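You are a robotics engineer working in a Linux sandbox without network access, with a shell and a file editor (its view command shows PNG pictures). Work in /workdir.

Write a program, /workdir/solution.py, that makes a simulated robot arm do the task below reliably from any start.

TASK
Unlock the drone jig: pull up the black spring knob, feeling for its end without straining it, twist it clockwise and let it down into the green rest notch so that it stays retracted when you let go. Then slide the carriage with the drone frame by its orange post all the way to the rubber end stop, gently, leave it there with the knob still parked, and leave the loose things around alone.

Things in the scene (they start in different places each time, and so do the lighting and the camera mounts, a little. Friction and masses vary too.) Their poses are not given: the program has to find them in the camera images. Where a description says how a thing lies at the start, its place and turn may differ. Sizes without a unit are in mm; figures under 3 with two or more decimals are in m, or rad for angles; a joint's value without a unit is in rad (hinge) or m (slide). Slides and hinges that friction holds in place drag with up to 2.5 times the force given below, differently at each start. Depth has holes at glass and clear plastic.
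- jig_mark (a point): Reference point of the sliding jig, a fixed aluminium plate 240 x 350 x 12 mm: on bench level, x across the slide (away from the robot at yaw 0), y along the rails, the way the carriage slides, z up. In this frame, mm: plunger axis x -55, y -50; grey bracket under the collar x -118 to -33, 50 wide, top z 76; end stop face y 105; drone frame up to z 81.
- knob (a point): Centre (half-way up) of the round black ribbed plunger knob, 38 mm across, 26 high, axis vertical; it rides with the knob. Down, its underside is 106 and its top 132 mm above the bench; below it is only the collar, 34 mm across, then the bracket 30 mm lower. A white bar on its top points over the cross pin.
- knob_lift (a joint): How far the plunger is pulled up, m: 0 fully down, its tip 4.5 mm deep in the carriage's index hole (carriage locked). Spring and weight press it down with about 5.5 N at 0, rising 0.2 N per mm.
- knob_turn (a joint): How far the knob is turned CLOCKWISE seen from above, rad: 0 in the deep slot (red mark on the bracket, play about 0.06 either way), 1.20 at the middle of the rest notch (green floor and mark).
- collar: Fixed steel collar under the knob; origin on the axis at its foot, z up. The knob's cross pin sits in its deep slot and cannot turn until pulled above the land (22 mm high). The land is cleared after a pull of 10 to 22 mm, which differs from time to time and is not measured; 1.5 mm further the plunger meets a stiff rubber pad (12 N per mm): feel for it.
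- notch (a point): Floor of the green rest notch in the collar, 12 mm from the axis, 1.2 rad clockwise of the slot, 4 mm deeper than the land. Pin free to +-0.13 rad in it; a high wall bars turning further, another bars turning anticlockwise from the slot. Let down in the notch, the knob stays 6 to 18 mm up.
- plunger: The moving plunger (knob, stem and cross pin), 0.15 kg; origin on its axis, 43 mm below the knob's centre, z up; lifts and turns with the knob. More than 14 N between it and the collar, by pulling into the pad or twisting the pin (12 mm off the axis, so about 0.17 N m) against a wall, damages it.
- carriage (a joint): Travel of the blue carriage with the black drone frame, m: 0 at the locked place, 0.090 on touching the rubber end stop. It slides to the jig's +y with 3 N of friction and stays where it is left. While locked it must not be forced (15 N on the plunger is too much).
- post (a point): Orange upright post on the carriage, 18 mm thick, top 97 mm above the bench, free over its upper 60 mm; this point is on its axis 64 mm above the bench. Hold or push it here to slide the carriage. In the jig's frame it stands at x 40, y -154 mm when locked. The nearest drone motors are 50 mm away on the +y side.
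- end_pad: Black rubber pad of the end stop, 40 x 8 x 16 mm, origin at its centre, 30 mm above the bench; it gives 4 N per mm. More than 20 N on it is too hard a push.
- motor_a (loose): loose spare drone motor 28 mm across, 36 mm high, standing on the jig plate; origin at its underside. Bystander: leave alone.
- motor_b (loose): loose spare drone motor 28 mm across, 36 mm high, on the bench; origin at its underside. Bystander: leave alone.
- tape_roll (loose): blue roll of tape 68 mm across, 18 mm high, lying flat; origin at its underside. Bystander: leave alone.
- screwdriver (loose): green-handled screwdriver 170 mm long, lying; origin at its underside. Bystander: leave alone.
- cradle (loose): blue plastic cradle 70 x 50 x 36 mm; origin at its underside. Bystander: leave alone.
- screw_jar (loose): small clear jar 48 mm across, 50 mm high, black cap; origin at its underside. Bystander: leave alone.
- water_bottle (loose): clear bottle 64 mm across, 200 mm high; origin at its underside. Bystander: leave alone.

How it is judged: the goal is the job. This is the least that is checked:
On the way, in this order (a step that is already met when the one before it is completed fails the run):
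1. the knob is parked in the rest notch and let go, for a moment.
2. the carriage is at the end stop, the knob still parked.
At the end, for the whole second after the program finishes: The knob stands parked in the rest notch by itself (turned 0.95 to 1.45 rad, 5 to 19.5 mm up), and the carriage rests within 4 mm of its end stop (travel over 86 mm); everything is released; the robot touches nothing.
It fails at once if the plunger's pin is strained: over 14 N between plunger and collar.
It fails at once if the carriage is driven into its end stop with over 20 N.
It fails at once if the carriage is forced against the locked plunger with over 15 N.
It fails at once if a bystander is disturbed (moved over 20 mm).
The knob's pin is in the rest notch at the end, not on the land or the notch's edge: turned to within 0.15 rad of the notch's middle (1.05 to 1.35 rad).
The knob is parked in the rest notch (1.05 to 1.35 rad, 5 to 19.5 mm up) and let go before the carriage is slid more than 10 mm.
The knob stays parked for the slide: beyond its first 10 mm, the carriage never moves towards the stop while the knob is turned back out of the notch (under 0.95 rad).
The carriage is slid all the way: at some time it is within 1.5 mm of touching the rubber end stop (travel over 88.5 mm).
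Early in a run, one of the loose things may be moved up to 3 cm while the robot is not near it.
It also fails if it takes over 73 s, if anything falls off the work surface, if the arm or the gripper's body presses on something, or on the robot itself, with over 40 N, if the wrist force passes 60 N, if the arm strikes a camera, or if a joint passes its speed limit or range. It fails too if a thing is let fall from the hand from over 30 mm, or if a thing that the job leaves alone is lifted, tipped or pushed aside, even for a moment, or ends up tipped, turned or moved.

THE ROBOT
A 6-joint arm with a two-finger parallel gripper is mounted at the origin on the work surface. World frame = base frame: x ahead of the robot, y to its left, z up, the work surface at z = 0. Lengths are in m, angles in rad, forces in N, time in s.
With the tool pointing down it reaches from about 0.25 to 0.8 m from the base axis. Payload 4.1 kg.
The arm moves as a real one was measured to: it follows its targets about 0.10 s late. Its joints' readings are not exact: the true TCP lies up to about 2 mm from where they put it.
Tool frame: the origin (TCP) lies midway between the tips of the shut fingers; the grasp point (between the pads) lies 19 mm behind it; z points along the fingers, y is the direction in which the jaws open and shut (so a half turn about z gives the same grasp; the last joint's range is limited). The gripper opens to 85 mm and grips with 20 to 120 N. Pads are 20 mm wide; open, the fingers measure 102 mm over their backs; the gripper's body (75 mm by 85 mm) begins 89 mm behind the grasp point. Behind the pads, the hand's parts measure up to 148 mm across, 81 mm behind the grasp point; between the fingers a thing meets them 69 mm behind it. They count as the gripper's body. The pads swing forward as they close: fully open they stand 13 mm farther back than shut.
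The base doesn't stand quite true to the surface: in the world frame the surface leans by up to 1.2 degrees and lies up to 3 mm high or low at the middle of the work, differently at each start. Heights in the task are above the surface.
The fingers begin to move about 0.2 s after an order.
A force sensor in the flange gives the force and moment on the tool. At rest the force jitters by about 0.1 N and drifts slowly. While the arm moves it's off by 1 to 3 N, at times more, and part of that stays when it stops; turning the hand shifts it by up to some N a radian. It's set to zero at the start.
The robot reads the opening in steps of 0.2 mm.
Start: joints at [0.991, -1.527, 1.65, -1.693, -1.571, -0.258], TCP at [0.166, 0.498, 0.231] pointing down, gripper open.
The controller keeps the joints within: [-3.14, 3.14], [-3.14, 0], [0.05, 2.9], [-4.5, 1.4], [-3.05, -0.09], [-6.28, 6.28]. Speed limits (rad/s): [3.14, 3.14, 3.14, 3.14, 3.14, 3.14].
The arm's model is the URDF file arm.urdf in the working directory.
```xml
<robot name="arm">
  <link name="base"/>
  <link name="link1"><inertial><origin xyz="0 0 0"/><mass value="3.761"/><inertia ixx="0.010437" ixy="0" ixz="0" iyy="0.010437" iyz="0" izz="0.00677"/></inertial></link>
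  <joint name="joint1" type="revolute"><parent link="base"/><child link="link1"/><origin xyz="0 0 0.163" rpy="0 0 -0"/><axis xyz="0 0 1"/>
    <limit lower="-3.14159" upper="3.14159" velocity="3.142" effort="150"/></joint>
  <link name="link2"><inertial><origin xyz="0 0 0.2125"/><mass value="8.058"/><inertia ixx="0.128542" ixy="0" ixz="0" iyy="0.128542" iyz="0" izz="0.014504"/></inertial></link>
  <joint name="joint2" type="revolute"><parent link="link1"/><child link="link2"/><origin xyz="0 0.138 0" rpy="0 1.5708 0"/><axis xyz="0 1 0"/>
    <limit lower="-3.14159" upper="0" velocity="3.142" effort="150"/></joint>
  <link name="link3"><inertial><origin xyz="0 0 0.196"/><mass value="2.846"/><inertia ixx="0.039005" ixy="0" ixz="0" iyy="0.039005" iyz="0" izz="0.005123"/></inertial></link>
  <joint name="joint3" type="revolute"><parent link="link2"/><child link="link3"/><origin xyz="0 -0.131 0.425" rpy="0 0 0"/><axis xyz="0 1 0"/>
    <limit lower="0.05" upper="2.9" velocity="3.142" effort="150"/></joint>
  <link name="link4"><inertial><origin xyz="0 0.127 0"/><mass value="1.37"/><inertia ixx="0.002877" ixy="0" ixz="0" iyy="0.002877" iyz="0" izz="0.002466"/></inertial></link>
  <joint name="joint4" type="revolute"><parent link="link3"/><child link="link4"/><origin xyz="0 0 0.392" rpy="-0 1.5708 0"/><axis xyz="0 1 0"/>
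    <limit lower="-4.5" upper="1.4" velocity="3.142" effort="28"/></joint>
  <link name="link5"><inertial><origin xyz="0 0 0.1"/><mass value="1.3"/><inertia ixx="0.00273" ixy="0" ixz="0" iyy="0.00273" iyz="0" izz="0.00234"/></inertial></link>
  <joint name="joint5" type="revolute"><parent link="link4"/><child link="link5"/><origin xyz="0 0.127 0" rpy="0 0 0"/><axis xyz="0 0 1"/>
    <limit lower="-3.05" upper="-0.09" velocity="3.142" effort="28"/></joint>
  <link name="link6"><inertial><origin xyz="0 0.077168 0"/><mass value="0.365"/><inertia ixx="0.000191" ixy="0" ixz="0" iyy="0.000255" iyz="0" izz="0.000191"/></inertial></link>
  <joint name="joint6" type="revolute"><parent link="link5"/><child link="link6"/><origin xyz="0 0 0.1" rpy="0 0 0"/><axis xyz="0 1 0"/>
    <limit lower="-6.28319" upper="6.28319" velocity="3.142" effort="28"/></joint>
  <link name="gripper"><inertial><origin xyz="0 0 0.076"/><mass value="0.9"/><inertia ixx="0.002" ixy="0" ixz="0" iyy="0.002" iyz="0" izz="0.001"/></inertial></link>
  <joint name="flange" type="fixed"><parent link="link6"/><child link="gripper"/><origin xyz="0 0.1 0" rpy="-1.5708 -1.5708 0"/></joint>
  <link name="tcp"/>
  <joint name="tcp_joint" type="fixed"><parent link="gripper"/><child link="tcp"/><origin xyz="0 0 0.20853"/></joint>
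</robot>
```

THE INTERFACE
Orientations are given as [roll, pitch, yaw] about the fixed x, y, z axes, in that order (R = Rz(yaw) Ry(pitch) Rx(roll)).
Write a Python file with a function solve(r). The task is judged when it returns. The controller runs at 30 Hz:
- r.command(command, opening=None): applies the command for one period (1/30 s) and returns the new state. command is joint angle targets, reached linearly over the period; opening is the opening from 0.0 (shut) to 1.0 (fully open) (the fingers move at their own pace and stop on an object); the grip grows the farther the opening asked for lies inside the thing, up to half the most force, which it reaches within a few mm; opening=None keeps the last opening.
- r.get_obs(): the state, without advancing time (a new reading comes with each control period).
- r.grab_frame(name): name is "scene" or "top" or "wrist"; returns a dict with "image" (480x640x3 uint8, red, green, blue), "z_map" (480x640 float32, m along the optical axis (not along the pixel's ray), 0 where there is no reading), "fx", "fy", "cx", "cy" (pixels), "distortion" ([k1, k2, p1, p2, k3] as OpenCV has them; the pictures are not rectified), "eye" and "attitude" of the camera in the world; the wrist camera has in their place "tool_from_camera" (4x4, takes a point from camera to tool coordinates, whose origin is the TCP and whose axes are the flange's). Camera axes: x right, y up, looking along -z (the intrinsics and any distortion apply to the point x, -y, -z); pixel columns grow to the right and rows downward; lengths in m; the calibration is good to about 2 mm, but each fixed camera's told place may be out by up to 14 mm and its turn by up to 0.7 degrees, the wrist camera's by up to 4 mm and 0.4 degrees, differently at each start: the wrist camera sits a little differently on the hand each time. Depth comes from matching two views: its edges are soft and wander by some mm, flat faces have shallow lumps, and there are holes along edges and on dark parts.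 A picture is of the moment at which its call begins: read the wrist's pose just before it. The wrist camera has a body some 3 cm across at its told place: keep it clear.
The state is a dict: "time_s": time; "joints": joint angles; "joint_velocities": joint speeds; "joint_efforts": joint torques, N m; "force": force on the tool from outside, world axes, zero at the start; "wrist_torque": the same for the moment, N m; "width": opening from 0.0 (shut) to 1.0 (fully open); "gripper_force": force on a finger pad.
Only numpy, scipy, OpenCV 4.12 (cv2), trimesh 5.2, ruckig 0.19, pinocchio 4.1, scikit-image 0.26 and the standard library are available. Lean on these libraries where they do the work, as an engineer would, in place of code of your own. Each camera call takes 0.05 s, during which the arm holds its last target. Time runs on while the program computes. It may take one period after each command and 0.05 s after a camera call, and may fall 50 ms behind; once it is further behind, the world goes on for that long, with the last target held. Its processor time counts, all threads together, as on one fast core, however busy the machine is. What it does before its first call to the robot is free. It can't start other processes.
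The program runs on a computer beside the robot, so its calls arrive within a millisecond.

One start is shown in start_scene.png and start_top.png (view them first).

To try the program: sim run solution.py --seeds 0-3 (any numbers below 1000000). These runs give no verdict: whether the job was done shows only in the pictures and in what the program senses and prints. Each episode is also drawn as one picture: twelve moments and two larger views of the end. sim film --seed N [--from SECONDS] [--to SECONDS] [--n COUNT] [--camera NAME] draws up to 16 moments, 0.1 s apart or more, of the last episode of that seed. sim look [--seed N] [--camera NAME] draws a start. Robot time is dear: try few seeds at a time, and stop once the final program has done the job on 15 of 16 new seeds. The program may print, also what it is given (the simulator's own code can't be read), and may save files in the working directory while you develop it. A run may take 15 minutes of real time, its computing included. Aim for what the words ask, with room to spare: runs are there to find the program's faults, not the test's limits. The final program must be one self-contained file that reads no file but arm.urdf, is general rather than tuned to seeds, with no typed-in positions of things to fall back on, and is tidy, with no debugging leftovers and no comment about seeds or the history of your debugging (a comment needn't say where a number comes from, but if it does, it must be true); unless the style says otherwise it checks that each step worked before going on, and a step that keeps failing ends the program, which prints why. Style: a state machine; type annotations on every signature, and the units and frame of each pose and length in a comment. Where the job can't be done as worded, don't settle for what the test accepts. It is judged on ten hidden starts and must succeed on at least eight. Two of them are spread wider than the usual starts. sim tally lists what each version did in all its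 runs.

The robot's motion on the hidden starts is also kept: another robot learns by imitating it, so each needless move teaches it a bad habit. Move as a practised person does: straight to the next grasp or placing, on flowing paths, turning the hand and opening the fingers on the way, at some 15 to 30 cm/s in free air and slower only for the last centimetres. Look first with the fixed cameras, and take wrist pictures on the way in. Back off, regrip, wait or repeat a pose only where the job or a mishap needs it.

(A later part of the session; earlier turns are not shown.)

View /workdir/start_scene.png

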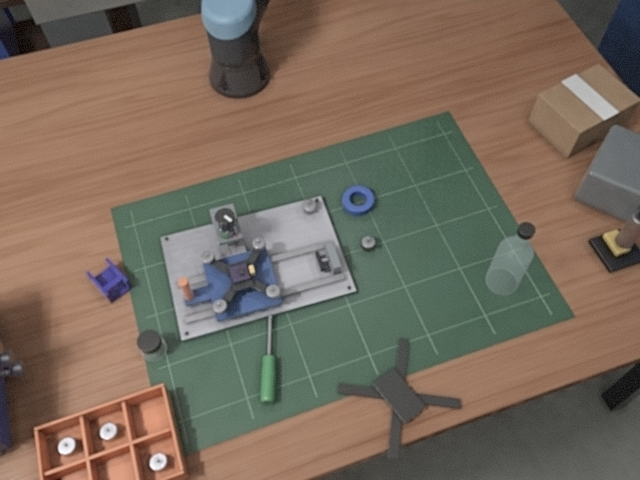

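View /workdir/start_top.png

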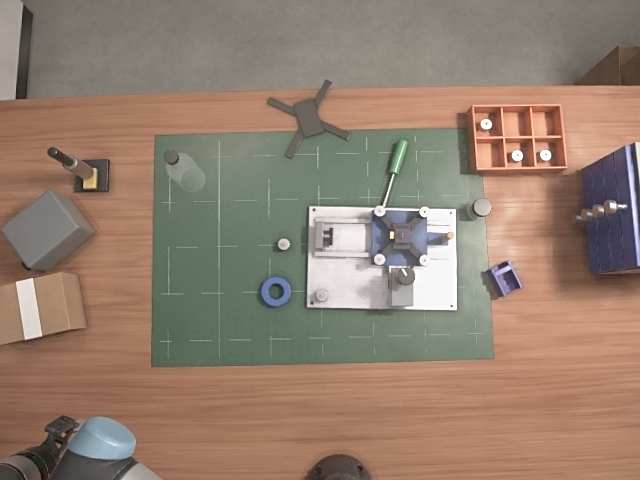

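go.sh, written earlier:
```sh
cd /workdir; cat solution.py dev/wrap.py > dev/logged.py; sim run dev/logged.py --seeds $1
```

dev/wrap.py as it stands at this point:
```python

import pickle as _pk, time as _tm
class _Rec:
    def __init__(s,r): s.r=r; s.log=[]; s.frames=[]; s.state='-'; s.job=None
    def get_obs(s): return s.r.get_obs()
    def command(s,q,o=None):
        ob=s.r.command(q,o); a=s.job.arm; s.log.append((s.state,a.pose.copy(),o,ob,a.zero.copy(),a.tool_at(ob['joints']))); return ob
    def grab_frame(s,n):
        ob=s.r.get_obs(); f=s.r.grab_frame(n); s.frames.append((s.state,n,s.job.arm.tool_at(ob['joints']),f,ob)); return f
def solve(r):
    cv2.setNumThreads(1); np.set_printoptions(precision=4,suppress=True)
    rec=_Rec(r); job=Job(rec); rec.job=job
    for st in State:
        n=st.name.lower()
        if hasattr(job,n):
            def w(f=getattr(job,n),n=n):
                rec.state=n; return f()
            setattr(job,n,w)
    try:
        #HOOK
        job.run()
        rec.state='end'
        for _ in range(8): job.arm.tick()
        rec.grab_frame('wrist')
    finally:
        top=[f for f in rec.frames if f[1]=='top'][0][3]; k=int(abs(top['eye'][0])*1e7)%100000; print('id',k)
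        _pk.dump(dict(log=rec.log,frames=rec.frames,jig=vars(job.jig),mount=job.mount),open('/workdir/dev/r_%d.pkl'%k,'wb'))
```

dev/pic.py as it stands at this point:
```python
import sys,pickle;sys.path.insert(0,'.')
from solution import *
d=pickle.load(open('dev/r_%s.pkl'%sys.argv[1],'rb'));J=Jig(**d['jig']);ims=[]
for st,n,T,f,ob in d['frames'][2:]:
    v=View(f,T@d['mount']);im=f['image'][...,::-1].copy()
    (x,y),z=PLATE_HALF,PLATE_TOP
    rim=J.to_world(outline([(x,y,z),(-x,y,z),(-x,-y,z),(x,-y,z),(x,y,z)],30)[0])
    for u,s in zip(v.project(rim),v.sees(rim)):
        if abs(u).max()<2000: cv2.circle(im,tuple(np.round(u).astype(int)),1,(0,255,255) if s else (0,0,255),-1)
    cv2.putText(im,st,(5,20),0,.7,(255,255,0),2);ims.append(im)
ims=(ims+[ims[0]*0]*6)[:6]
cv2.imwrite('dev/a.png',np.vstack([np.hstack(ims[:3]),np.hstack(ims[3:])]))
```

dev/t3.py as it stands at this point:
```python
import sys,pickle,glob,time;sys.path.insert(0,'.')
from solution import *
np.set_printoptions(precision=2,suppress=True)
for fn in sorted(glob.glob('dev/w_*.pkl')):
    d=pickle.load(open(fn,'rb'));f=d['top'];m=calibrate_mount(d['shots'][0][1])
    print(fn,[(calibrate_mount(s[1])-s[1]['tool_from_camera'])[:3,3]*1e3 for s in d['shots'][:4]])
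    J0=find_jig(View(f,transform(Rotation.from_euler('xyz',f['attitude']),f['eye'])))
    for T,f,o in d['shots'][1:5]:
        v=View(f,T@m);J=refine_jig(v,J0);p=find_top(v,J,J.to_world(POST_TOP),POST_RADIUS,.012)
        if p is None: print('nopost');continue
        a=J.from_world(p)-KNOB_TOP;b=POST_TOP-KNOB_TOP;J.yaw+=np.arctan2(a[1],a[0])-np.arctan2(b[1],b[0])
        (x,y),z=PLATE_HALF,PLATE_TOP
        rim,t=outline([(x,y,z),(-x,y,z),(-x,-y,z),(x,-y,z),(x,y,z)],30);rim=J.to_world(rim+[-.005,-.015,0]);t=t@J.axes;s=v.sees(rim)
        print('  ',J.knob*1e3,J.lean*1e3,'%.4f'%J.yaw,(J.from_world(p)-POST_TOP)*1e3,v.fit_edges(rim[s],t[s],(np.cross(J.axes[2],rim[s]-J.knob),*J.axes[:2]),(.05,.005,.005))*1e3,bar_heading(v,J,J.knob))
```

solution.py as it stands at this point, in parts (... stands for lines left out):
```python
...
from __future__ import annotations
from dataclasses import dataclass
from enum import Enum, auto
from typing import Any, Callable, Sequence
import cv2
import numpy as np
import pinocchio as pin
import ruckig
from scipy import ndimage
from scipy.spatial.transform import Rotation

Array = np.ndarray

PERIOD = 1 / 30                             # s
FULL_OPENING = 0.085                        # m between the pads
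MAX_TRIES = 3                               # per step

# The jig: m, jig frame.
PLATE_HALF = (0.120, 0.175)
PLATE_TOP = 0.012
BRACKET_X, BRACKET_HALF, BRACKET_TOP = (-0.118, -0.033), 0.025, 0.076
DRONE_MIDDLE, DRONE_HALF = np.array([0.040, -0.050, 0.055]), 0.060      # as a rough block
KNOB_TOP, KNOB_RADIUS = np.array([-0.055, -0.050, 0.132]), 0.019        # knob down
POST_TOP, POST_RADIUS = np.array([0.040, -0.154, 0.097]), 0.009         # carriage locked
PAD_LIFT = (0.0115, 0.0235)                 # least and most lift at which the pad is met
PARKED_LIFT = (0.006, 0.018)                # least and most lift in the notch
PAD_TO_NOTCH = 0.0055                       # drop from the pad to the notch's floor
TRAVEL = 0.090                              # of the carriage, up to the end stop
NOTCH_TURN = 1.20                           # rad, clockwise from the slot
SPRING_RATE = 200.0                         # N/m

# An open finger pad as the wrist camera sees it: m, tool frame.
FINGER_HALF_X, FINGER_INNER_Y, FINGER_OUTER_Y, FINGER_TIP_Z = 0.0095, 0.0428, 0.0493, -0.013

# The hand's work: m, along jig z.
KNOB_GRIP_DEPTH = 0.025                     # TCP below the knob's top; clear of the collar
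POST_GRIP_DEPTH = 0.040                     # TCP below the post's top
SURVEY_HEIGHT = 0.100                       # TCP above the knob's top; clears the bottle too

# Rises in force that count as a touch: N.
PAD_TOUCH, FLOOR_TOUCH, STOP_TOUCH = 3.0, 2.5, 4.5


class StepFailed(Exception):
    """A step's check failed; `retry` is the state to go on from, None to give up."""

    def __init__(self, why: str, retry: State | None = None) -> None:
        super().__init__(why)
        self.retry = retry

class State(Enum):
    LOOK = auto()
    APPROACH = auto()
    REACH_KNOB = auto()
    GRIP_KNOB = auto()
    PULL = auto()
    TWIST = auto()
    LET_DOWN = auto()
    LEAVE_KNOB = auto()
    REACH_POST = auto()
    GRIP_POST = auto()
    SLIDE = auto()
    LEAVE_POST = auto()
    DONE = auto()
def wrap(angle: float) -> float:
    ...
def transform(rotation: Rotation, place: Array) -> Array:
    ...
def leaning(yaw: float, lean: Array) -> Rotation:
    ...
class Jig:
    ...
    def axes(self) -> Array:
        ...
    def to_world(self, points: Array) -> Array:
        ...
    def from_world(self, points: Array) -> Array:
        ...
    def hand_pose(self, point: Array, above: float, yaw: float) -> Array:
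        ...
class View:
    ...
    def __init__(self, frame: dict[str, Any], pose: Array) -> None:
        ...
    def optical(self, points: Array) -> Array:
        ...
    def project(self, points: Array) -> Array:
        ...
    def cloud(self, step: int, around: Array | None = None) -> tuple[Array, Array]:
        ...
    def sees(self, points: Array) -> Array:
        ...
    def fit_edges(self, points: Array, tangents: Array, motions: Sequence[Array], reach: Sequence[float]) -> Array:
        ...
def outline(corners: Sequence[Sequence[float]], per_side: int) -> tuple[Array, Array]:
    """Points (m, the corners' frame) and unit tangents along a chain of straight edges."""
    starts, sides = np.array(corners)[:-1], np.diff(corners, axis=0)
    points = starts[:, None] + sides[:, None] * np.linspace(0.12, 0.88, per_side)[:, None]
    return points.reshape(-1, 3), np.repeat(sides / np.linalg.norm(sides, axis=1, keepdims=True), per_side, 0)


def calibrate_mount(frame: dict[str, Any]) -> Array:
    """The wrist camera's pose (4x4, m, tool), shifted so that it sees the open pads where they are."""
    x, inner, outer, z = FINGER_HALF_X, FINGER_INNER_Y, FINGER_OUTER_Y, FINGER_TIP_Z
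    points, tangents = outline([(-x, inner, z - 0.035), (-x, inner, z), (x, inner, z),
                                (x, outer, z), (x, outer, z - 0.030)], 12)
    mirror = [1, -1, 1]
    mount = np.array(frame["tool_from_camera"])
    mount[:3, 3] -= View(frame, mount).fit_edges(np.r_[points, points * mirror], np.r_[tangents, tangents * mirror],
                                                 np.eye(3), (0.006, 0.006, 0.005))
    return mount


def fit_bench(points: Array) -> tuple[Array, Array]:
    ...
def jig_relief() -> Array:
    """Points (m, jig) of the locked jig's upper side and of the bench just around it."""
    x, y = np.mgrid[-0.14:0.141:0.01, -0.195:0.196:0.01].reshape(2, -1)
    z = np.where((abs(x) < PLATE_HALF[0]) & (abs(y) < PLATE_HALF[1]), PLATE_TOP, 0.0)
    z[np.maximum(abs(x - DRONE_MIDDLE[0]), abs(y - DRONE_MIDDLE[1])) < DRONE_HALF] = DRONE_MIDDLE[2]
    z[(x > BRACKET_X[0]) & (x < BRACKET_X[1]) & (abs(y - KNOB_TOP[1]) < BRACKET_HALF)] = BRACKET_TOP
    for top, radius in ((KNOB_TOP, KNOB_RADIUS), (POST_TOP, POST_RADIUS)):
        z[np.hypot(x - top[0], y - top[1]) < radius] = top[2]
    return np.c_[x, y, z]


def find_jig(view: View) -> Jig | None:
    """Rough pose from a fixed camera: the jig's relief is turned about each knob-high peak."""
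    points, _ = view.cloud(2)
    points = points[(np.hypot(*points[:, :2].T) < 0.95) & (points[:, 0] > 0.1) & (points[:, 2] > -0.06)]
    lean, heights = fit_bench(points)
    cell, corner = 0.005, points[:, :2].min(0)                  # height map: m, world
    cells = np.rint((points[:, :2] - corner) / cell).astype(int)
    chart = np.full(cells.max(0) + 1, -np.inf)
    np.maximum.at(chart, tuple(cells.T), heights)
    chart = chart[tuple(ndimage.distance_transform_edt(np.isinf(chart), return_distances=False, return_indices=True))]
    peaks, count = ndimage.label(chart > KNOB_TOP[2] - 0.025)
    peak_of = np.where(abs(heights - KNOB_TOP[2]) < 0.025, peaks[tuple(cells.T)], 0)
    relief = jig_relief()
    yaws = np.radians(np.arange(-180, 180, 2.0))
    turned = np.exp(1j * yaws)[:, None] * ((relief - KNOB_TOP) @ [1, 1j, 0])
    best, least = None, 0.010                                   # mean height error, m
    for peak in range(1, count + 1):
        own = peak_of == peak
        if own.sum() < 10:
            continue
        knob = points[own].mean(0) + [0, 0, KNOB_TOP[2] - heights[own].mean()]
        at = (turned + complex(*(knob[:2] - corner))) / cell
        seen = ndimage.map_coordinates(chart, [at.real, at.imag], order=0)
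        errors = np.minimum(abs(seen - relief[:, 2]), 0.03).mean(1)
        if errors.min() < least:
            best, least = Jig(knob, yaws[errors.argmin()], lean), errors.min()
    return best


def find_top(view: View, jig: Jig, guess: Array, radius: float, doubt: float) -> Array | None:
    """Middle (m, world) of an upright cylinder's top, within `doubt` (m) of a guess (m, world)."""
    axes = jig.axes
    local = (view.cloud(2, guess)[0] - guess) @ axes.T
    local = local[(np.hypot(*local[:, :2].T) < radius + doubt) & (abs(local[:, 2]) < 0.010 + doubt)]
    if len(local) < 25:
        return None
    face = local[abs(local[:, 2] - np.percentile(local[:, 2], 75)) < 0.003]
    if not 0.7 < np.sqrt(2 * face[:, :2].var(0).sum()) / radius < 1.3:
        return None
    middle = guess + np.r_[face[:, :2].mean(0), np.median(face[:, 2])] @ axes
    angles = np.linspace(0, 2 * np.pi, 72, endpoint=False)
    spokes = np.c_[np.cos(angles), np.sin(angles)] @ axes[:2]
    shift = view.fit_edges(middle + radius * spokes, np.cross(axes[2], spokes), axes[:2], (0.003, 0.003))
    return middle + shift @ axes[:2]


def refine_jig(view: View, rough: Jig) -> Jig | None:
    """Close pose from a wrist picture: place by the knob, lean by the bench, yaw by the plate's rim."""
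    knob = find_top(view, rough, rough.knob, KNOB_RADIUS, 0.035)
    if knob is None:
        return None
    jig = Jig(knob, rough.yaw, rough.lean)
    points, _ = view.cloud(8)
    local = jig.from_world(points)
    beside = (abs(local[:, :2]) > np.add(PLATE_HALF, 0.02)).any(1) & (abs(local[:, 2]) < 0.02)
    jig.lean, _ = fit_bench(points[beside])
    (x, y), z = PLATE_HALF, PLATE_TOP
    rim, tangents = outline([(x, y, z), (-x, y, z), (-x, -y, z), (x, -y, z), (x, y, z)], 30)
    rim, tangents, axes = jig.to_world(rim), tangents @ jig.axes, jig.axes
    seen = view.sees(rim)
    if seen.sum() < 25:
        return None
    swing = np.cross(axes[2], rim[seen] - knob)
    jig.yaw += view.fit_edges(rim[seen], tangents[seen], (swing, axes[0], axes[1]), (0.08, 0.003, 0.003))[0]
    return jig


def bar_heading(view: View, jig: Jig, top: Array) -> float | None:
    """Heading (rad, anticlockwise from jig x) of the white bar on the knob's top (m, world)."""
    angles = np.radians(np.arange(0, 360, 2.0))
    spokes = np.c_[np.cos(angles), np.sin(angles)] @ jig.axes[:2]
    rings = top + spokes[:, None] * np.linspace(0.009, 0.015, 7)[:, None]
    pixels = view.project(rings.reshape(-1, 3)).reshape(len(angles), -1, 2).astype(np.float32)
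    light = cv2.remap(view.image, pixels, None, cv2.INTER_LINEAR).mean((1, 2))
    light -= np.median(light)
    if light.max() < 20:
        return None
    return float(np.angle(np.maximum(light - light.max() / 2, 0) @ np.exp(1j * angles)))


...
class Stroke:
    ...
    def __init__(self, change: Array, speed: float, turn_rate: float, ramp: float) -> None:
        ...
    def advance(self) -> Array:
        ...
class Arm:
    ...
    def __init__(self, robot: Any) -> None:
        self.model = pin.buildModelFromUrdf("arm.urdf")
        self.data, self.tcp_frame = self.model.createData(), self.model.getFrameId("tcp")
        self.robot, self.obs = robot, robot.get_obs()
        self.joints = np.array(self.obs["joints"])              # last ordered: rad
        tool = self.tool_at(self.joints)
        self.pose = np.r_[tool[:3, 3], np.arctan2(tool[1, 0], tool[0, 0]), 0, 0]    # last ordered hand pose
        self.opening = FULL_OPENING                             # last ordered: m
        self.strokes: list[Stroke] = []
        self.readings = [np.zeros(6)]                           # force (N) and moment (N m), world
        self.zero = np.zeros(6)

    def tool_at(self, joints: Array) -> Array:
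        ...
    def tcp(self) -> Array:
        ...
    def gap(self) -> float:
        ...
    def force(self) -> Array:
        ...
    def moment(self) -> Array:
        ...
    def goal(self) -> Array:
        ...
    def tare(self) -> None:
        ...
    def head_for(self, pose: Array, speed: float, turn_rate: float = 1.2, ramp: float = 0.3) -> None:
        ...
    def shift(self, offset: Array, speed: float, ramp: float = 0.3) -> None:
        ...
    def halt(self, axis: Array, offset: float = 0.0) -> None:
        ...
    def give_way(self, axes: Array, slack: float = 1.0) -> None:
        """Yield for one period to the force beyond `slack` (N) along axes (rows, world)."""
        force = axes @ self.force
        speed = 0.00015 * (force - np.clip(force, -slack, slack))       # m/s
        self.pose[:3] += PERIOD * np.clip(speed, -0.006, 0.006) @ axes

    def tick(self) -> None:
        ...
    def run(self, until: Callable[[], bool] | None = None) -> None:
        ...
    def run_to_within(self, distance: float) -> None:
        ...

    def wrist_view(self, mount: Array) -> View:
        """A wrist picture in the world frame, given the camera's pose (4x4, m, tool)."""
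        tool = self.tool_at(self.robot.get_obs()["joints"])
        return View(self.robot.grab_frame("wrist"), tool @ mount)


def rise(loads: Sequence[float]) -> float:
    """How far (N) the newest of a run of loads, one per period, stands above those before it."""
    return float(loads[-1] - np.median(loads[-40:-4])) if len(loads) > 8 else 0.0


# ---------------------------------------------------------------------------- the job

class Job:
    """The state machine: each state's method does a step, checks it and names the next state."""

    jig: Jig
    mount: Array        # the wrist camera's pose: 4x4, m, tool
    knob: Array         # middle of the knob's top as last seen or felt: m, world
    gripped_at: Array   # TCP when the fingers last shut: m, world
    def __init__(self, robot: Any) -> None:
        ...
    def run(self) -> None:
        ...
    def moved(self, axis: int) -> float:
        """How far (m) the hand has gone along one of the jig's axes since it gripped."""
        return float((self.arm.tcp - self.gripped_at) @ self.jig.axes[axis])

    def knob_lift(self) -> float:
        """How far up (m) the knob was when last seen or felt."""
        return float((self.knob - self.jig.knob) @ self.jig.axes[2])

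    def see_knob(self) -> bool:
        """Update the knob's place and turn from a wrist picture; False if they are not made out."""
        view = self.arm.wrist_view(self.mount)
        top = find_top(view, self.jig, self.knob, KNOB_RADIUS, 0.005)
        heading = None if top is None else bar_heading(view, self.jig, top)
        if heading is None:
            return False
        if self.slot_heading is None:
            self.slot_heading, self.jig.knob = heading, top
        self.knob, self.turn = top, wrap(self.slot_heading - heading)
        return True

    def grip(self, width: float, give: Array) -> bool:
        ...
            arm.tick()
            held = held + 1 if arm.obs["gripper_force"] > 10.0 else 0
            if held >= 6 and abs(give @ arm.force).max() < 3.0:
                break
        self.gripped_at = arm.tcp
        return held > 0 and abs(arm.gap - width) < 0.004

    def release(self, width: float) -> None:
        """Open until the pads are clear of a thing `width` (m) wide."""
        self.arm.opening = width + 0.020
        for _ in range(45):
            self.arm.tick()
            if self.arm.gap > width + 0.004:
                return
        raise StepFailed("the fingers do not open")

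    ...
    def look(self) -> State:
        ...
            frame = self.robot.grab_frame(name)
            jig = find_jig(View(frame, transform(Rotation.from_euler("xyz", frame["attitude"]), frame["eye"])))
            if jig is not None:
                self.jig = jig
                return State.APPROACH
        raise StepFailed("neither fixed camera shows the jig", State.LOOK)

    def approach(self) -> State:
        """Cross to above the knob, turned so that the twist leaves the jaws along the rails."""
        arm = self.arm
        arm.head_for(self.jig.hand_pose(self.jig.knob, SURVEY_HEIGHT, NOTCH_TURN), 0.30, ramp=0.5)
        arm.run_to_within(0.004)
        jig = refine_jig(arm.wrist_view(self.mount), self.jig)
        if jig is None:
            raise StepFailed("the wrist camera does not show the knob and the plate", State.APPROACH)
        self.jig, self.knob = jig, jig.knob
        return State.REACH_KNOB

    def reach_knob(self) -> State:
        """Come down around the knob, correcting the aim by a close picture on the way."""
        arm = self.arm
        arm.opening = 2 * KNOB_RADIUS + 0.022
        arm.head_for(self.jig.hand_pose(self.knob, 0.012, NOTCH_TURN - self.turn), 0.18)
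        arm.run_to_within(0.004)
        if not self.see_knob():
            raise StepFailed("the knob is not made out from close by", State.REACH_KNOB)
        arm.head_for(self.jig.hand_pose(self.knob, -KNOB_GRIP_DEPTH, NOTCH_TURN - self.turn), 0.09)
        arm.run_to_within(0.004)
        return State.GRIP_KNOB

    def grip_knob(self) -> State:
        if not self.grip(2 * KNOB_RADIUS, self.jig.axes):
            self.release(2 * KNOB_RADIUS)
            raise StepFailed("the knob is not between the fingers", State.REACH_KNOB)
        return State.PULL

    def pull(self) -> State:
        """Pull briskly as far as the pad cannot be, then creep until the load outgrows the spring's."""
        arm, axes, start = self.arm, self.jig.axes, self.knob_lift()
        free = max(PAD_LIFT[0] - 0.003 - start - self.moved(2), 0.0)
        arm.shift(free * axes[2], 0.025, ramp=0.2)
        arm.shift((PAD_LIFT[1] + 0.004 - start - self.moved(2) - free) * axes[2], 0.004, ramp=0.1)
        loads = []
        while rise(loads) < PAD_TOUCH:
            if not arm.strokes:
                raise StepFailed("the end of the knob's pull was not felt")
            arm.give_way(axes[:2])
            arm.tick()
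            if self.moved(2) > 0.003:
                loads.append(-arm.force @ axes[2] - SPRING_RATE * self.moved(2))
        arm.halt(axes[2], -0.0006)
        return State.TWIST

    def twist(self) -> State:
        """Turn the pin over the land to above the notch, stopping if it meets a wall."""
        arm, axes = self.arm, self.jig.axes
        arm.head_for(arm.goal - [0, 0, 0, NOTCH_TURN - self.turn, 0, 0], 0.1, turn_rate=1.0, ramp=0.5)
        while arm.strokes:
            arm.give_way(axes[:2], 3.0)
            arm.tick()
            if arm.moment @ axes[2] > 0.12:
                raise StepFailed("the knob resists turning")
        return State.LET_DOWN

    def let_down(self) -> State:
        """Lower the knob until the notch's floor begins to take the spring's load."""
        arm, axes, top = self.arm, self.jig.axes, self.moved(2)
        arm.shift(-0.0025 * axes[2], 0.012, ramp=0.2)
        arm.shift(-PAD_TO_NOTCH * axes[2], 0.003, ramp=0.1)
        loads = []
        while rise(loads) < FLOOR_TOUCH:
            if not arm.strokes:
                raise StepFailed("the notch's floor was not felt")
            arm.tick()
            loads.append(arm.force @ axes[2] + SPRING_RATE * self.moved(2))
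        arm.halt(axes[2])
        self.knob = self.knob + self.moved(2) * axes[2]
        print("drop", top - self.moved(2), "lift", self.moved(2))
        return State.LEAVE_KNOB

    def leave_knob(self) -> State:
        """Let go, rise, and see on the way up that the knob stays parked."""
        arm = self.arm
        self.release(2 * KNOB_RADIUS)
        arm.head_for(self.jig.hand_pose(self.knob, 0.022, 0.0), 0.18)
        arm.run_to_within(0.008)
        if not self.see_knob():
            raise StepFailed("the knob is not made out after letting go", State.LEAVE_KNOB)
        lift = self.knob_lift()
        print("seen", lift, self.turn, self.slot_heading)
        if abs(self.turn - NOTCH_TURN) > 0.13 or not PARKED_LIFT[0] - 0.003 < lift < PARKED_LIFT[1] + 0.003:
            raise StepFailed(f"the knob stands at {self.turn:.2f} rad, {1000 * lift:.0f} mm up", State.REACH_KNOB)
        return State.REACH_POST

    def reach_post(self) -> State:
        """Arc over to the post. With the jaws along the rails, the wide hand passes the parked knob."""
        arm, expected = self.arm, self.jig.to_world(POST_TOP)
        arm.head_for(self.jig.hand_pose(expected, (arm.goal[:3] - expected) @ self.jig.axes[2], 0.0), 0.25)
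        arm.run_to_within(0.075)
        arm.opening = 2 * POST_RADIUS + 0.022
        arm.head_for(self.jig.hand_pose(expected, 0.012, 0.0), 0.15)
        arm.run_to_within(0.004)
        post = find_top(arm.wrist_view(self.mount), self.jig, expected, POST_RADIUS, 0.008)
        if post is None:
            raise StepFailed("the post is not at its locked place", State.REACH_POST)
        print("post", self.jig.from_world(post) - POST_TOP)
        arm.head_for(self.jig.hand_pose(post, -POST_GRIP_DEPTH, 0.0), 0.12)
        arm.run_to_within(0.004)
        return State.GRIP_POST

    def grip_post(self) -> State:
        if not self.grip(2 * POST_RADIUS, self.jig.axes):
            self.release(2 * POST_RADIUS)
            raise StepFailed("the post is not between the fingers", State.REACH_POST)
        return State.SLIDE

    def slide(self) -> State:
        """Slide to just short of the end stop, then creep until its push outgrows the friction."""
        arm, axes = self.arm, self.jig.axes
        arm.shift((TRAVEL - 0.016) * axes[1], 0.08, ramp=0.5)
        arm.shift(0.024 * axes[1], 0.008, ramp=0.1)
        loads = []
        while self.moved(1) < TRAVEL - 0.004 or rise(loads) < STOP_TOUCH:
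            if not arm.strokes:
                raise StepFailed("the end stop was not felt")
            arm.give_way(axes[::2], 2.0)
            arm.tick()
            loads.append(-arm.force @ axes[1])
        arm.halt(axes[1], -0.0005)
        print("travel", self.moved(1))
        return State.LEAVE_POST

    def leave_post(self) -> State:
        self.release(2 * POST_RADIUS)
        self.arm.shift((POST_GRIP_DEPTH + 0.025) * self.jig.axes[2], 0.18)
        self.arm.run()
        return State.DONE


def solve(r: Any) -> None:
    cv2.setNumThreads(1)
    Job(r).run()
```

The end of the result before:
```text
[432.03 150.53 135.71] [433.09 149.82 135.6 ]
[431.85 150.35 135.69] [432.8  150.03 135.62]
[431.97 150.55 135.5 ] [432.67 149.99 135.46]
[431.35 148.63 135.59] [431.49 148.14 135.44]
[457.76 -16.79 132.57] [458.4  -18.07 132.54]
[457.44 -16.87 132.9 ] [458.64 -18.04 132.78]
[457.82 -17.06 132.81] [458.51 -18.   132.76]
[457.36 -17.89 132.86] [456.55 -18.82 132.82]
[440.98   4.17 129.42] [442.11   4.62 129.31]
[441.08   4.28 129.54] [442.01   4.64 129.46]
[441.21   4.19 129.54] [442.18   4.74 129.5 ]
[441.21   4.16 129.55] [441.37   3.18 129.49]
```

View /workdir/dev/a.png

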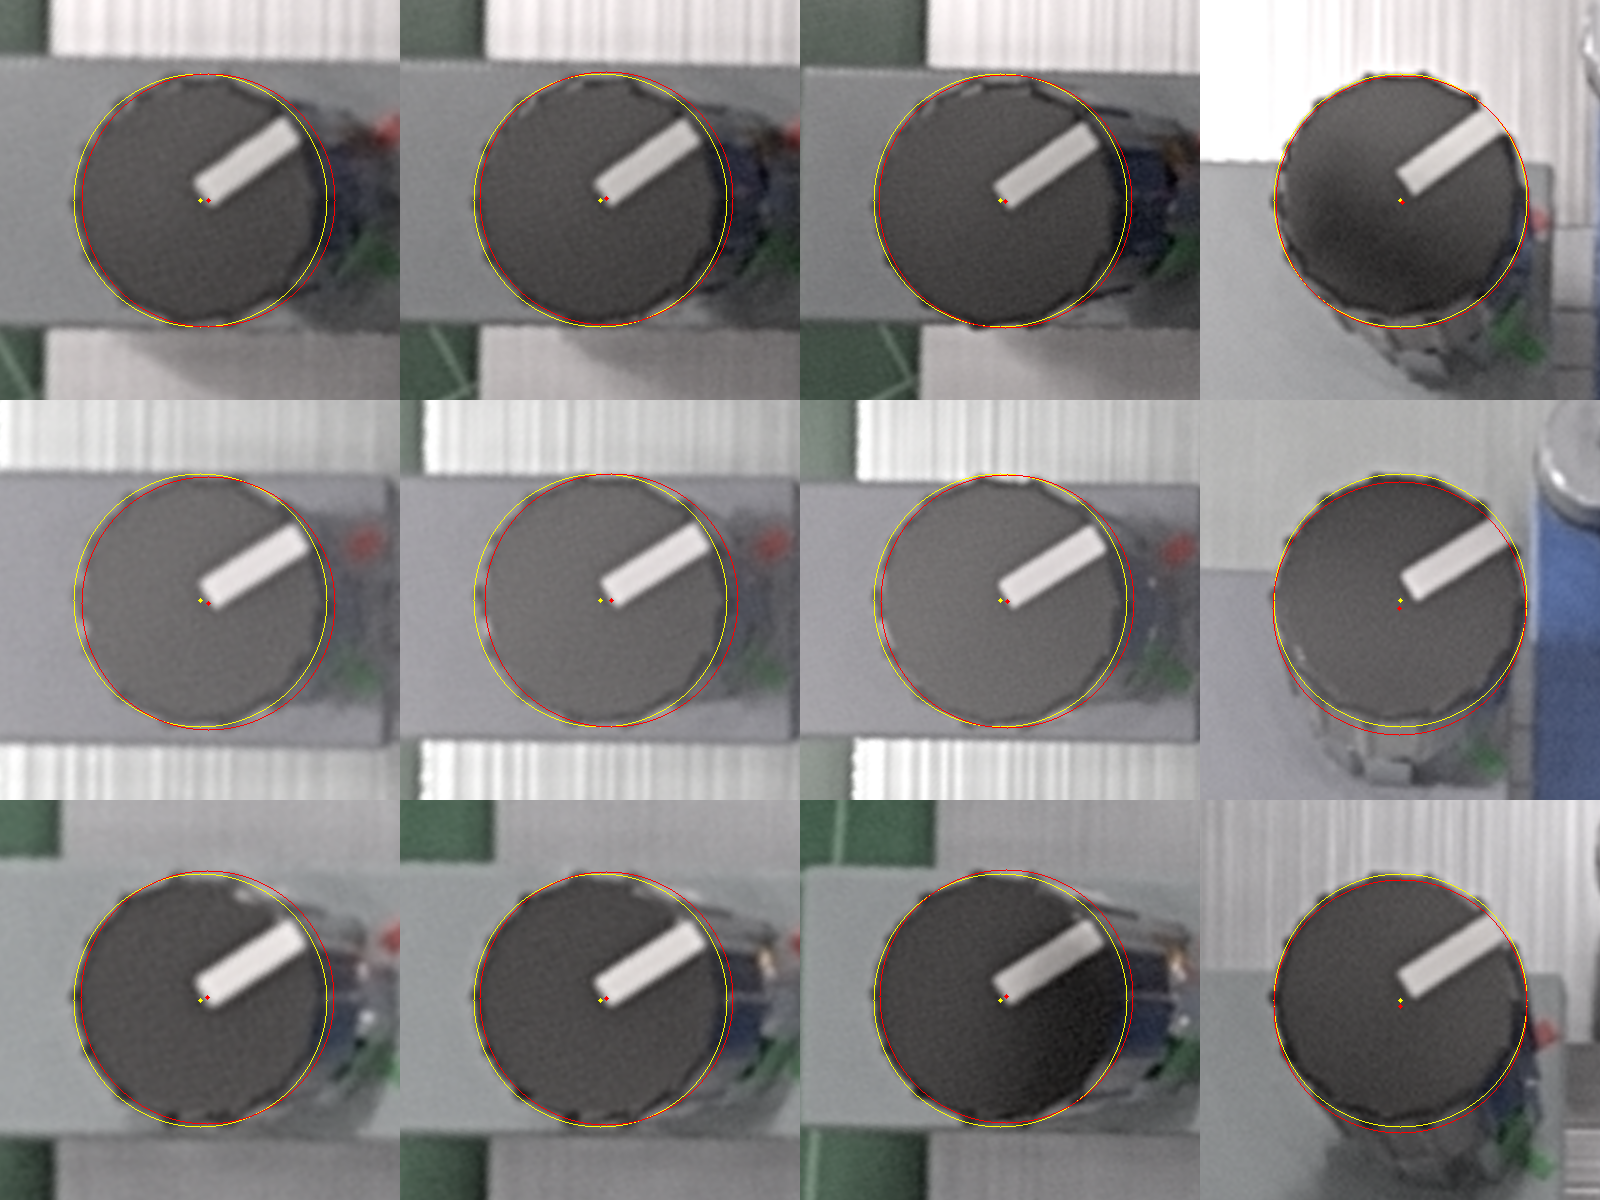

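```bash
cd /workdir; cat > dev/edit.py <<'E'
s=open('solution.py').read()
def rep(a,b):
    global s
    assert s.count(a)==1,a
    s=s.replace(a,b)
def between(a,b,new):
    global s
    i=s.index(a);j=s.index(b,i);s=s[:i]+new+s[j:]
rep("PLATE_HALF = (0.120, 0.175)\nPLATE_TOP = 0.012\n","PLATE_TOP, PLATE_HALF = np.array([-0.005, -0.012, 0.012]), np.array([0.120, 0.175])\n")
rep("# The jig: m, jig frame.","# The jig: m, jig frame. A part's TOP is the middle, or the height, of its upper face.")
rep("DRONE_MIDDLE, DRONE_HALF = np.array([0.040, -0.050, 0.055]), 0.060      #","DRONE_MIDDLE, DRONE_HALF = np.array([0.040, -0.050, 0.055]), 0.060         #")
s=s.replace("DRONE_MIDDLE","DRONE_TOP")
rep("PAD_LIFT = (","BAR_MIDDLE, BAR_HALF = 0.010, (0.008, 0.0025)                           # outwards from the knob's axis\nPAD_LIFT = (")
rep("SPRING_RATE = 200.0                         # N/m","SPRING_LOAD, SPRING_RATE = 5.5, 200.0       # N, N/m")
between("SURVEY_HEIGHT =","class StepFailed",'''CROSSING_HEIGHT = 0.100                     # TCP above the knob's top; clears the bottle too
SURVEY_HEIGHT = 0.050                       # TCP above the knob's top for the wrist picture
CLEAR_HEIGHT = 0.025                        # TCP above the top of a thing it has let go
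SQUEEZE_SWING = 0.0007                      # how far the pads swing forward as they squeeze

# What counts as contact.
PAD_TOUCH, FLOOR_TOUCH, STOP_TOUCH = 3.0, 2.5, 4.5      # rises in force: N
WALL_TOUCH = 0.11                                       # rise in moment: N m
PULL_LIMIT = SPRING_LOAD + 5.0                          # pull, less the spring's growth: N
JAM_FORCE, BUMP_FORCE = 16.0, 18.0                      # on the carriage, in free air: N


''')
rep("    z = np.where((abs(x) < PLATE_HALF[0]) & (abs(y) < PLATE_HALF[1]), PLATE_TOP, 0.0)","    z = np.where((abs(np.c_[x, y] - PLATE_TOP[:2]) < PLATE_HALF).all(1), PLATE_TOP[2], 0.0)")
rep("knob = points[own].mean(0) + [0, 0, KNOB_TOP[2] - heights[own].mean()]","knob = np.r_[points[own, :2].mean(0), KNOB_TOP[2]]")
rep("< 0.010 + doubt)]","< 0.015 + doubt)]")
rep("(abs(local[:, :2]) > np.add(PLATE_HALF, 0.02))","(abs(local - PLATE_TOP)[:, :2] > PLATE_HALF + 0.02)")
between("    (x, y), z = PLATE_HALF, PLATE_TOP","    seen = view.sees",'''    rim, tangents = rectangle(*PLATE_HALF, 30)
    rim, tangents, axes = jig.to_world(PLATE_TOP + rim), tangents @ jig.axes, jig.axes
''')
rep("(0.08, 0.003, 0.003)","(0.08, 0.004, 0.004)")
rep("def calibrate_mount",'''def rectangle(x: float, y: float, per_side: int) -> tuple[Array, Array]:
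    """Outline of a level rectangle about the origin, from its half sizes (m)."""
    return outline([(x, y, 0), (-x, y, 0), (-x, -y, 0), (x, -y, 0), (x, y, 0)], per_side)


def calibrate_mount''')
between("def bar_heading","    angles = np.radians(np.arange(0, 360",'''def find_knob(view: View, jig: Jig) -> tuple[Array, float] | None:
    """Middle of the knob's top (m, world) and heading of its white bar (rad, jig), both by the bar."""
    axes = jig.axes
    top = find_top(view, jig, jig.knob + PARKED_LIFT[1] / 2 * axes[2], KNOB_RADIUS, 0.005)
    if top is None:
        return None
''')
rep("np.sin(angles)] @ jig.axes[:2]","np.sin(angles)] @ axes[:2]")
between("    return float(np.angle(","\n\n# -----",'''    heading = np.angle(np.maximum(light - light.max() / 2, 0) @ np.exp(1j * angles))
    bar_axes = Rotation.from_euler("z", heading).as_matrix().T @ axes
    rim, tangents = (part @ bar_axes for part in rectangle(*BAR_HALF, 16))
    bar = top + BAR_MIDDLE * bar_axes[0]
    fit = view.fit_edges(bar + rim, tangents, (np.cross(axes[2], rim), *bar_axes[:2]), (0.2, 0.0025, 0.0015))
    heading += fit[0]
    return bar + fit[1:] @ bar_axes[:2] - BAR_MIDDLE * np.r_[np.cos(heading), np.sin(heading)] @ axes[:2], heading
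''')
rep("speed = 0.00015 *","speed = 0.00022 *")
rep("> 18.0:","> BUMP_FORCE:")
rep('''        tool = self.tool_at(self.joints)
        self.pose = np.r_[tool[:3, 3], np.arctan2(tool[1, 0], tool[0, 0]), 0, 0]    # last ordered hand pose
''','''        self.pose = np.r_[self.tcp, self.yaw, 0, 0]             # last ordered hand pose
''')
rep('''    @property
    def gap(''','''    @property
    def yaw(self) -> float:
        """Measured heading of the tool's x axis: rad, world."""
        tool = self.tool_at(self.obs["joints"])
        return float(np.arctan2(tool[1, 0], tool[0, 0]))

    @property
    def gap(''')
between("def rise(","\n\n# -----",'''def rise(loads: Sequence[float]) -> float:
    """How far the newest of a run of loads (N or N m, one per period) stands above those before it."""
    return float(loads[-1] - np.median(loads[-40:-3])) if len(loads) > 5 else 0.0
''')
rep("    gripped_at: Array ","    post: Array         # middle of the post's top, carriage locked: m, world\n    gripped_at: Array ")
between("    def see_knob(","    def release(",'''    def see_knob(self, view: View) -> bool:
        """Update the knob's place and turn from a wrist picture; False if they are not made out."""
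        found = find_knob(view, self.jig)
        if found is None:
            return False
        self.knob, heading = found
        if self.slot_heading is None:
            self.slot_heading, self.jig.knob = heading, self.knob
        self.turn = wrap(self.slot_heading - heading)
        return True

    def grip(self, width: float) -> bool:
        """Shut on a thing `width` (m) wide, letting it centre the hand; True if it is held."""
        arm, axes = self.arm, self.jig.axes
        arm.opening = width + 0.005
        arm.run()
        squeezing, held = False, 0
        for count in range(60):
            arm.opening = max(arm.opening - 0.025 * PERIOD, width - 0.0035)
            arm.tick()
            if count < 6:           # the hand settles while the fingers have yet to move
                arm.tare()
            arm.give_way(axes)
            if not squeezing and arm.gap < width + 0.0015:
                squeezing = True
                arm.shift(SQUEEZE_SWING * axes[2], 0.005, ramp=0.05)
            held = held + 1 if arm.obs["gripper_force"] > 15.0 else 0
            if held >= 4 and np.linalg.norm(axes[:2] @ arm.force) < 4.0:
                break
        self.gripped_at = arm.tcp
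        return held > 0 and abs(arm.gap - width) < 0.005

''')
between("    def approach(","\n\ndef solve",'''    def approach(self) -> State:
        """Arc to above the knob, turned so that the twist will leave the jaws along the rails."""
        arm = self.arm
        arm.head_for(self.jig.hand_pose(self.jig.knob, CROSSING_HEIGHT, NOTCH_TURN), 0.30, ramp=0.5)
        arm.run_to_within(0.080)
        arm.head_for(self.jig.hand_pose(self.jig.knob, SURVEY_HEIGHT, NOTCH_TURN), 0.15)
        arm.run_to_within(0.006)
        view = arm.wrist_view(self.mount)
        jig = refine_jig(view, self.jig)
        if jig is None:
            raise StepFailed("the wrist camera does not show the knob and the plate", State.APPROACH)
        self.jig = jig
        if not self.see_knob(view):
            raise StepFailed("the knob's white bar is not made out", State.APPROACH)
        return State.REACH_KNOB

    def reach_knob(self) -> State:
        """Come down around the knob; the aim is put right before the fingertips pass its top."""
        arm, yaw = self.arm, NOTCH_TURN - self.turn
        arm.opening = 2 * KNOB_RADIUS + 0.024
        arm.head_for(self.jig.hand_pose(self.knob, (arm.goal[:3] - self.knob) @ self.jig.axes[2], yaw), 0.12, ramp=0.2)
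        arm.head_for(self.jig.hand_pose(self.knob, -KNOB_GRIP_DEPTH, yaw), 0.12)
        arm.run_to_within(0.016)
        return State.GRIP_KNOB

    def grip_knob(self) -> State:
        if not self.grip(2 * KNOB_RADIUS):
            raise StepFailed("the knob is not between the fingers", State.LEAVE_KNOB)
        return State.PULL

    def pull(self) -> State:
        """Pull briskly while the pad cannot be met, then creep until the load outgrows the spring's."""
        arm, axes, start = self.arm, self.jig.axes, self.knob_lift()
        brisk = max(PAD_LIFT[0] - 0.004 - start, 0.0)
        arm.shift(brisk * axes[2], 0.025, ramp=0.2)
        arm.shift((PAD_LIFT[1] + 0.004 - start - brisk) * axes[2], 0.004, ramp=0.1)
        loads = []
        while arm.strokes:
            arm.give_way(axes[:2])
            arm.tick()
            lift = start + self.moved(2)
            load = -arm.force @ axes[2] - SPRING_RATE * lift
            if self.moved(2) > 0.001:
                loads.append(load)
            if load > PULL_LIMIT or (lift > PAD_LIFT[0] - 0.002 and rise(loads) > PAD_TOUCH):
                arm.halt(axes[2], -0.0004)
                if lift < PAD_LIFT[0] - 0.002:
                    raise StepFailed(f"the knob sticks {1000 * lift:.0f} mm up", State.LET_DOWN)
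                return State.TWIST
        raise StepFailed("the end of the knob's pull was not felt", State.LET_DOWN)

    def twist(self) -> State:
        """Turn the pin over the land to above the notch, stopping if it meets a wall."""
        arm, axes = self.arm, self.jig.axes
        arm.head_for(arm.goal - [0, 0, 0, NOTCH_TURN - self.turn, 0, 0], 0.1, turn_rate=1.0, ramp=0.5)
        loads = []
        while arm.strokes:
            arm.give_way(axes[:2], 5.0)     # wide slack: turning the hand shifts the sensor's reading
            arm.tick()
            loads.append(arm.moment @ axes[2])
            if abs(rise(loads)) > WALL_TOUCH:
                arm.strokes.clear()
                arm.pose[3] += wrap(arm.yaw - arm.pose[3]) + 0.02 * np.sign(rise(loads))
                raise StepFailed("the knob resists turning", State.LET_DOWN)
        self.turn = NOTCH_TURN
        return State.LET_DOWN

    def let_down(self) -> State:
        """Lower the knob until the collar begins to take the spring's load."""
        arm, axes = self.arm, self.jig.axes
        if self.turn == NOTCH_TURN:
            arm.shift((0.003 - PAD_TO_NOTCH) * axes[2], 0.010, ramp=0.2)
        arm.shift(-(self.knob_lift() + self.moved(2) + 0.002) * axes[2], 0.003, ramp=0.1)
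        loads = []
        while rise(loads) < FLOOR_TOUCH:
            if not arm.strokes:
                raise StepFailed("the knob was not felt to come to rest", State.LEAVE_KNOB)
            arm.tick()
            loads.append(arm.force @ axes[2] + SPRING_RATE * self.moved(2))
        arm.halt(axes[2], 0.0001)
        self.knob = self.knob + self.moved(2) * axes[2]
        return State.LEAVE_KNOB

    def leave_knob(self) -> State:
        """Let go and rise; one picture on the way up shows that the knob stays parked, and the post."""
        arm, jig = self.arm, self.jig
        self.release(2 * KNOB_RADIUS)
        arm.head_for(jig.hand_pose(self.knob, CLEAR_HEIGHT, arm.goal[3] - jig.yaw), 0.18)
        arm.run_to_within(0.010)
        view = arm.wrist_view(self.mount)
        if not self.see_knob(view):
            raise StepFailed("the knob is not made out after letting go", State.LEAVE_KNOB)
        lift = self.knob_lift()
        if abs(self.turn - NOTCH_TURN) > NOTCH_PLAY or not PARKED_LIFT[0] - 0.002 < lift < PARKED_LIFT[1] + 0.002:
            raise StepFailed(f"the knob stands at {self.turn:.2f} rad, {1000 * lift:.0f} mm up", State.REACH_KNOB)
        expected = jig.to_world(POST_TOP)
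        seen = find_top(view, jig, expected, POST_RADIUS, 0.008)
        self.post = expected if seen is None else seen
        return State.REACH_POST

    def reach_post(self) -> State:
        """Arc over to the post. With the jaws along the rails, the wide hand passes the parked knob."""
        arm, jig = self.arm, self.jig
        arm.head_for(jig.hand_pose(self.post, (arm.goal[:3] - self.post) @ jig.axes[2], 0.0), 0.25)
        arm.run_to_within(0.070)
        arm.opening = 2 * POST_RADIUS + 0.024
        arm.head_for(jig.hand_pose(self.post, -POST_GRIP_DEPTH, 0.0), 0.16, ramp=0.35)
        arm.run_to_within(0.020)
        return State.GRIP_POST

    def grip_post(self) -> State:
        if not self.grip(2 * POST_RADIUS):
            self.release(2 * POST_RADIUS)
            raise StepFailed("the post is not between the fingers", State.REACH_POST)
        return State.SLIDE

    def slide(self) -> State:
        """Slide to just short of the end stop, then creep until its push outgrows the friction."""
        arm, axes = self.arm, self.jig.axes
        left = TRAVEL - self.moved(1)
        brisk = max(left - 0.015, 0.0)
        arm.shift(brisk * axes[1], 0.09, ramp=0.5)
        arm.shift((left + 0.007 - brisk) * axes[1], 0.008, ramp=0.1)
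        loads = []
        while arm.strokes:
            arm.give_way(axes[::2], 2.0)
            arm.tick()
            loads.append(-arm.force @ axes[1])
            near_stop = self.moved(1) > TRAVEL - 0.003
            if loads[-1] > JAM_FORCE or (near_stop and rise(loads) > STOP_TOUCH):
                arm.halt(axes[1])
                if not near_stop:
                    raise StepFailed(f"the carriage sticks after {1000 * self.moved(1):.0f} mm", State.SLIDE)
                return State.LEAVE_POST
        raise StepFailed("the end stop was not felt")

    def leave_post(self) -> State:
        self.release(2 * POST_RADIUS)
        self.arm.shift((POST_GRIP_DEPTH + CLEAR_HEIGHT) * self.jig.axes[2], 0.18)
        self.arm.run()
        return State.DONE
''')
rep("NOTCH_TURN = 1.20                           #","NOTCH_TURN, NOTCH_PLAY = 1.20, 0.13         #")
open('solution.py','w').write(s)
E
python dev/edit.py
python - <<'E'
s=open('dev/wrap.py').read()
s=s.replace("rec.state=n; return f()","""rec.state=n; res=f()
                if n=='approach': print('yaw %.3f knob'%job.jig.yaw,job.jig.knob,'slot %.3f'%job.slot_heading,'mount',(job.mount-rec.frames[0][3]['tool_from_camera'])[:3,3])
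                if n in('pull','let_down'): print(n,'%.1f'%(job.moved(2)*1e3),end=' | ')
                if n=='leave_knob': print('seen lift %.1f turn %.3f post'%(job.knob_lift()*1e3,job.turn),job.jig.from_world(job.post)-POST_TOP,end=' | ')
                if n=='slide': print('travel %.1f'%(job.moved(1)*1e3))
                return res""")
s=s.replace("        rec.grab_frame('wrist')\n","""        v=job.arm.wrist_view(job.mount);A=job.jig.axes;p=find_top(v,job.jig,job.post+.09*A[1],.009,.006);print('post seen moved',None if p is None else A@(p-job.post))
        out=[]
        for st in('grip_knob','pull','twist','let_down','leave_knob','grip_post','slide','leave_post'):
            L=[l for l in rec.log if l[0]==st][6 if 'grip' in st else 0:];F=np.array([A@(l[3]['force']-l[4][:3]) for l in L]);M=np.array([A[2]@(l[3]['wrist_torque']-l[4][3:]) for l in L])
            out.append('%s x%.0f y%.0f z%.1f..%.1f M%.2f..%.2f'%(st,*abs(F[:,:2]).max(0),F[:,2].min(),F[:,2].max(),M.min(),M.max()))
            if st=='twist': out[-1]+=' rise %.3f grip %.0f'%(max(abs(rise(M[:i])) for i in range(len(M))),L[-1][3]['gripper_force'])
        print(' | '.join(out[:4]));print(' | '.join(out[4:]),'maxdt %.3f'%np.diff([l[3]['time_s'] for l in rec.log]).max())
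""")
open('dev/wrap.py','w').write(s)
s=open('dev/pic.py').read()
s=s.replace("    (x,y),z=PLATE_HALF,PLATE_TOP\n","").replace("outline([(x,y,z),(-x,y,z),(-x,-y,z),(x,-y,z),(x,y,z)],30)[0]","PLATE_TOP+rectangle(*PLATE_HALF,30)[0]")
open('dev/pic.py','w').write(s)
E
cat > dev/t3.py <<'E'
import sys,pickle,glob,time;sys.path.insert(0,'.')
from solution import *
np.set_printoptions(precision=2,suppress=True)
for fn in sorted(glob.glob('dev/w_*.pkl')):
    d=pickle.load(open(fn,'rb'));f=d['top'];m=calibrate_mount(d['shots'][0][1])
    J0=find_jig(View(f,transform(Rotation.from_euler('xyz',f['attitude']),f['eye'])));print(J0)
    for T,f,o in d['shots'][1:5]:
        v=View(f,T@m);J=refine_jig(v,J0);J.knob,h=find_knob(v,J);p=find_top(v,J,J.to_world(POST_TOP),POST_RADIUS,.008)
        print('  ',J.knob*1e3,'%.4f %.3f'%(J.yaw,h),(J.from_world(p)-POST_TOP)*1e3)
E
python dev/t3.py && bash dev/go.sh 0-2
```

```text
Jig(knob=array([0.44, 0.15, 0.13]), yaw=np.float64(-0.5235987755982988), lean=array([0.01, 0.  ]))
   [431.1  151.3  135.69] -0.5136 0.610 [-0.31  0.2  -0.07]
   [430.75 150.87 135.73] -0.5036 0.619 [-1.24 -0.41 -0.27]
   [430.64 150.6  135.49] -0.5136 0.644 [-0.4   1.25 -0.14]
   [431.12 150.37 135.56] -0.5103 0.625 [-0.79 -0.17 -0.08]
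Jig(knob=array([0.45, 0.  , 0.13]), yaw=np.float64(-0.7330382858376184), lean=array([0.01, 0.02]))
   [457.4  -16.45 132.57] -0.7130 0.551 [ 0.05 -0.83 -0.4 ]
   [457.29 -16.42 132.79] -0.7130 0.544 [-0.05 -0.63 -0.48]
   [457.12 -16.72 132.84] -0.7130 0.562 [ 0.48  0.06 -0.37]
   [457.57 -16.83 132.88] -0.7164 0.556 [ 0.6  -0.5  -0.26]
Jig(knob=array([0.45, 0.01, 0.13]), yaw=np.float64(0.06981317007977318), lean=array([ 0.02, -0.01]))
   [440.39   3.81 129.42] 0.0698 0.616 [ 0.72  0.38 -0.36]
   [440.08   4.35 129.54] 0.0698 0.588 [ 0.33 -0.04 -0.56]
   [440.09   4.38 129.56] 0.0731 0.598 [-0.08 -0.25 -0.35]
   [440.36   5.29 129.59] 0.0698 0.590 [ 0.3  -0.76 -0.26]
seed 0: ran (17.42 s)
  peaks (forces smoothed over 0.04 s; joint_speed as a share of its limit): {'wrist_N': 13.11, 'joint_speed': 0.32}
  printed:
    yaw -0.520 knob [0.4297 0.1505 0.1356] slot 0.591 mount [ 0.0028 -0.0025  0.0038]
    pull 20.5 | let_down 14.5 | seen lift 14.2 turn 1.146 post [ 0.0002  0.0025 -0.0001] | travel 88.3
    Done: the knob is parked and the carriage is at its end stop.
    post seen moved [0.001  0.0881 0.0001]
    grip_knob x5 y3 z-3.6..2.7 M-0.03..0.01 | pull x5 y2 z-13.3..-1.0 M-0.04..0.01 | twist x4 y2 z-13.9..-8.8 M-0.04..0.03 rise 0.045 grip 38 | let_down x4 y1 z-9.5..-4.9 M-0.05..-0.03
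    leave_knob x4 y5 z-3.7..0.4 M-0.06..-0.04 | grip_post x3 y14 z-6.4..5.9 M-0.07..0.01 | slide x5 y7 z-7.8..1.0 M-0.03..0.04 | leave_post x5 y7 z-5.2..1.4 M-0.00..0.03 maxdt 0.083
    id 13576
seed 1: ran (17.88 s)
  peaks (forces smoothed over 0.04 s; joint_speed as a share of its limit): {'wrist_N': 13.74, 'joint_speed': 0.32}
  printed:
    yaw -0.716 knob [ 0.4568 -0.0172  0.1327] slot 0.539 mount [0.0028 0.0013 0.0025]
    pull 20.1 | let_down 14.0 | seen lift 13.9 turn 1.169 post [-0.0004  0.0002 -0.0003] | travel 90.4
    Done: the knob is parked and the carriage is at its end stop.
    post seen moved [0.0005 0.0895 0.0003]
    grip_knob x2 y2 z-1.9..2.3 M-0.01..0.01 | pull x4 y1 z-13.8..-3.6 M-0.03..0.02 | twist x3 y1 z-14.2..-8.4 M-0.05..0.02 rise 0.050 grip 39 | let_down x4 y1 z-9.1..-4.8 M-0.06..-0.03
    leave_knob x5 y1 z-3.5..0.8 M-0.07..-0.04 | grip_post x4 y7 z-6.5..3.4 M-0.06..0.01 | slide x6 y13 z-5.3..1.0 M-0.06..0.02 | leave_post x5 y13 z-3.9..1.7 M-0.05..0.01 maxdt 0.083
    id 41771
seed 2: ran (17.02 s)
  peaks (forces smoothed over 0.04 s; joint_speed as a share of its limit): {'wrist_N': 12.78, 'joint_speed': 0.32}
  printed:
    yaw 0.068 knob [0.4408 0.0043 0.1291] slot 0.529 mount [ 0.004  -0.002   0.0017]
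    pull 17.4 | let_down 11.4 | seen lift 11.4 turn 1.156 post [-0.0001 -0.     -0.0003] | travel 91.4
    Done: the knob is parked and the carriage is at its end stop.
    post seen moved [-0.0001  0.0906 -0.0002]
    grip_knob x4 y1 z-1.5..5.0 M-0.01..0.01 | pull x3 y1 z-13.7..-3.3 M-0.02..0.02 | twist x3 y1 z-14.1..-8.6 M-0.01..0.03 rise 0.020 grip 39 | let_down x3 y1 z-9.4..-5.1 M-0.03..0.01
    leave_knob x5 y1 z-4.1..0.3 M-0.03..-0.00 | grip_post x2 y4 z-5.6..0.7 M-0.03..0.02 | slide x4 y9 z-6.4..-0.2 M-0.03..0.07 | leave_post x2 y9 z-2.2..0.8 M-0.01..0.04 maxdt 0.083
    id 75456
seed 0 drawn, picture: /workdir/pics/film_13_0.png
seed 1 drawn, picture: /workdir/pics/film_13_1.png
seed 2 drawn, picture: /workdir/pics/film_13_2.png
3 run
```

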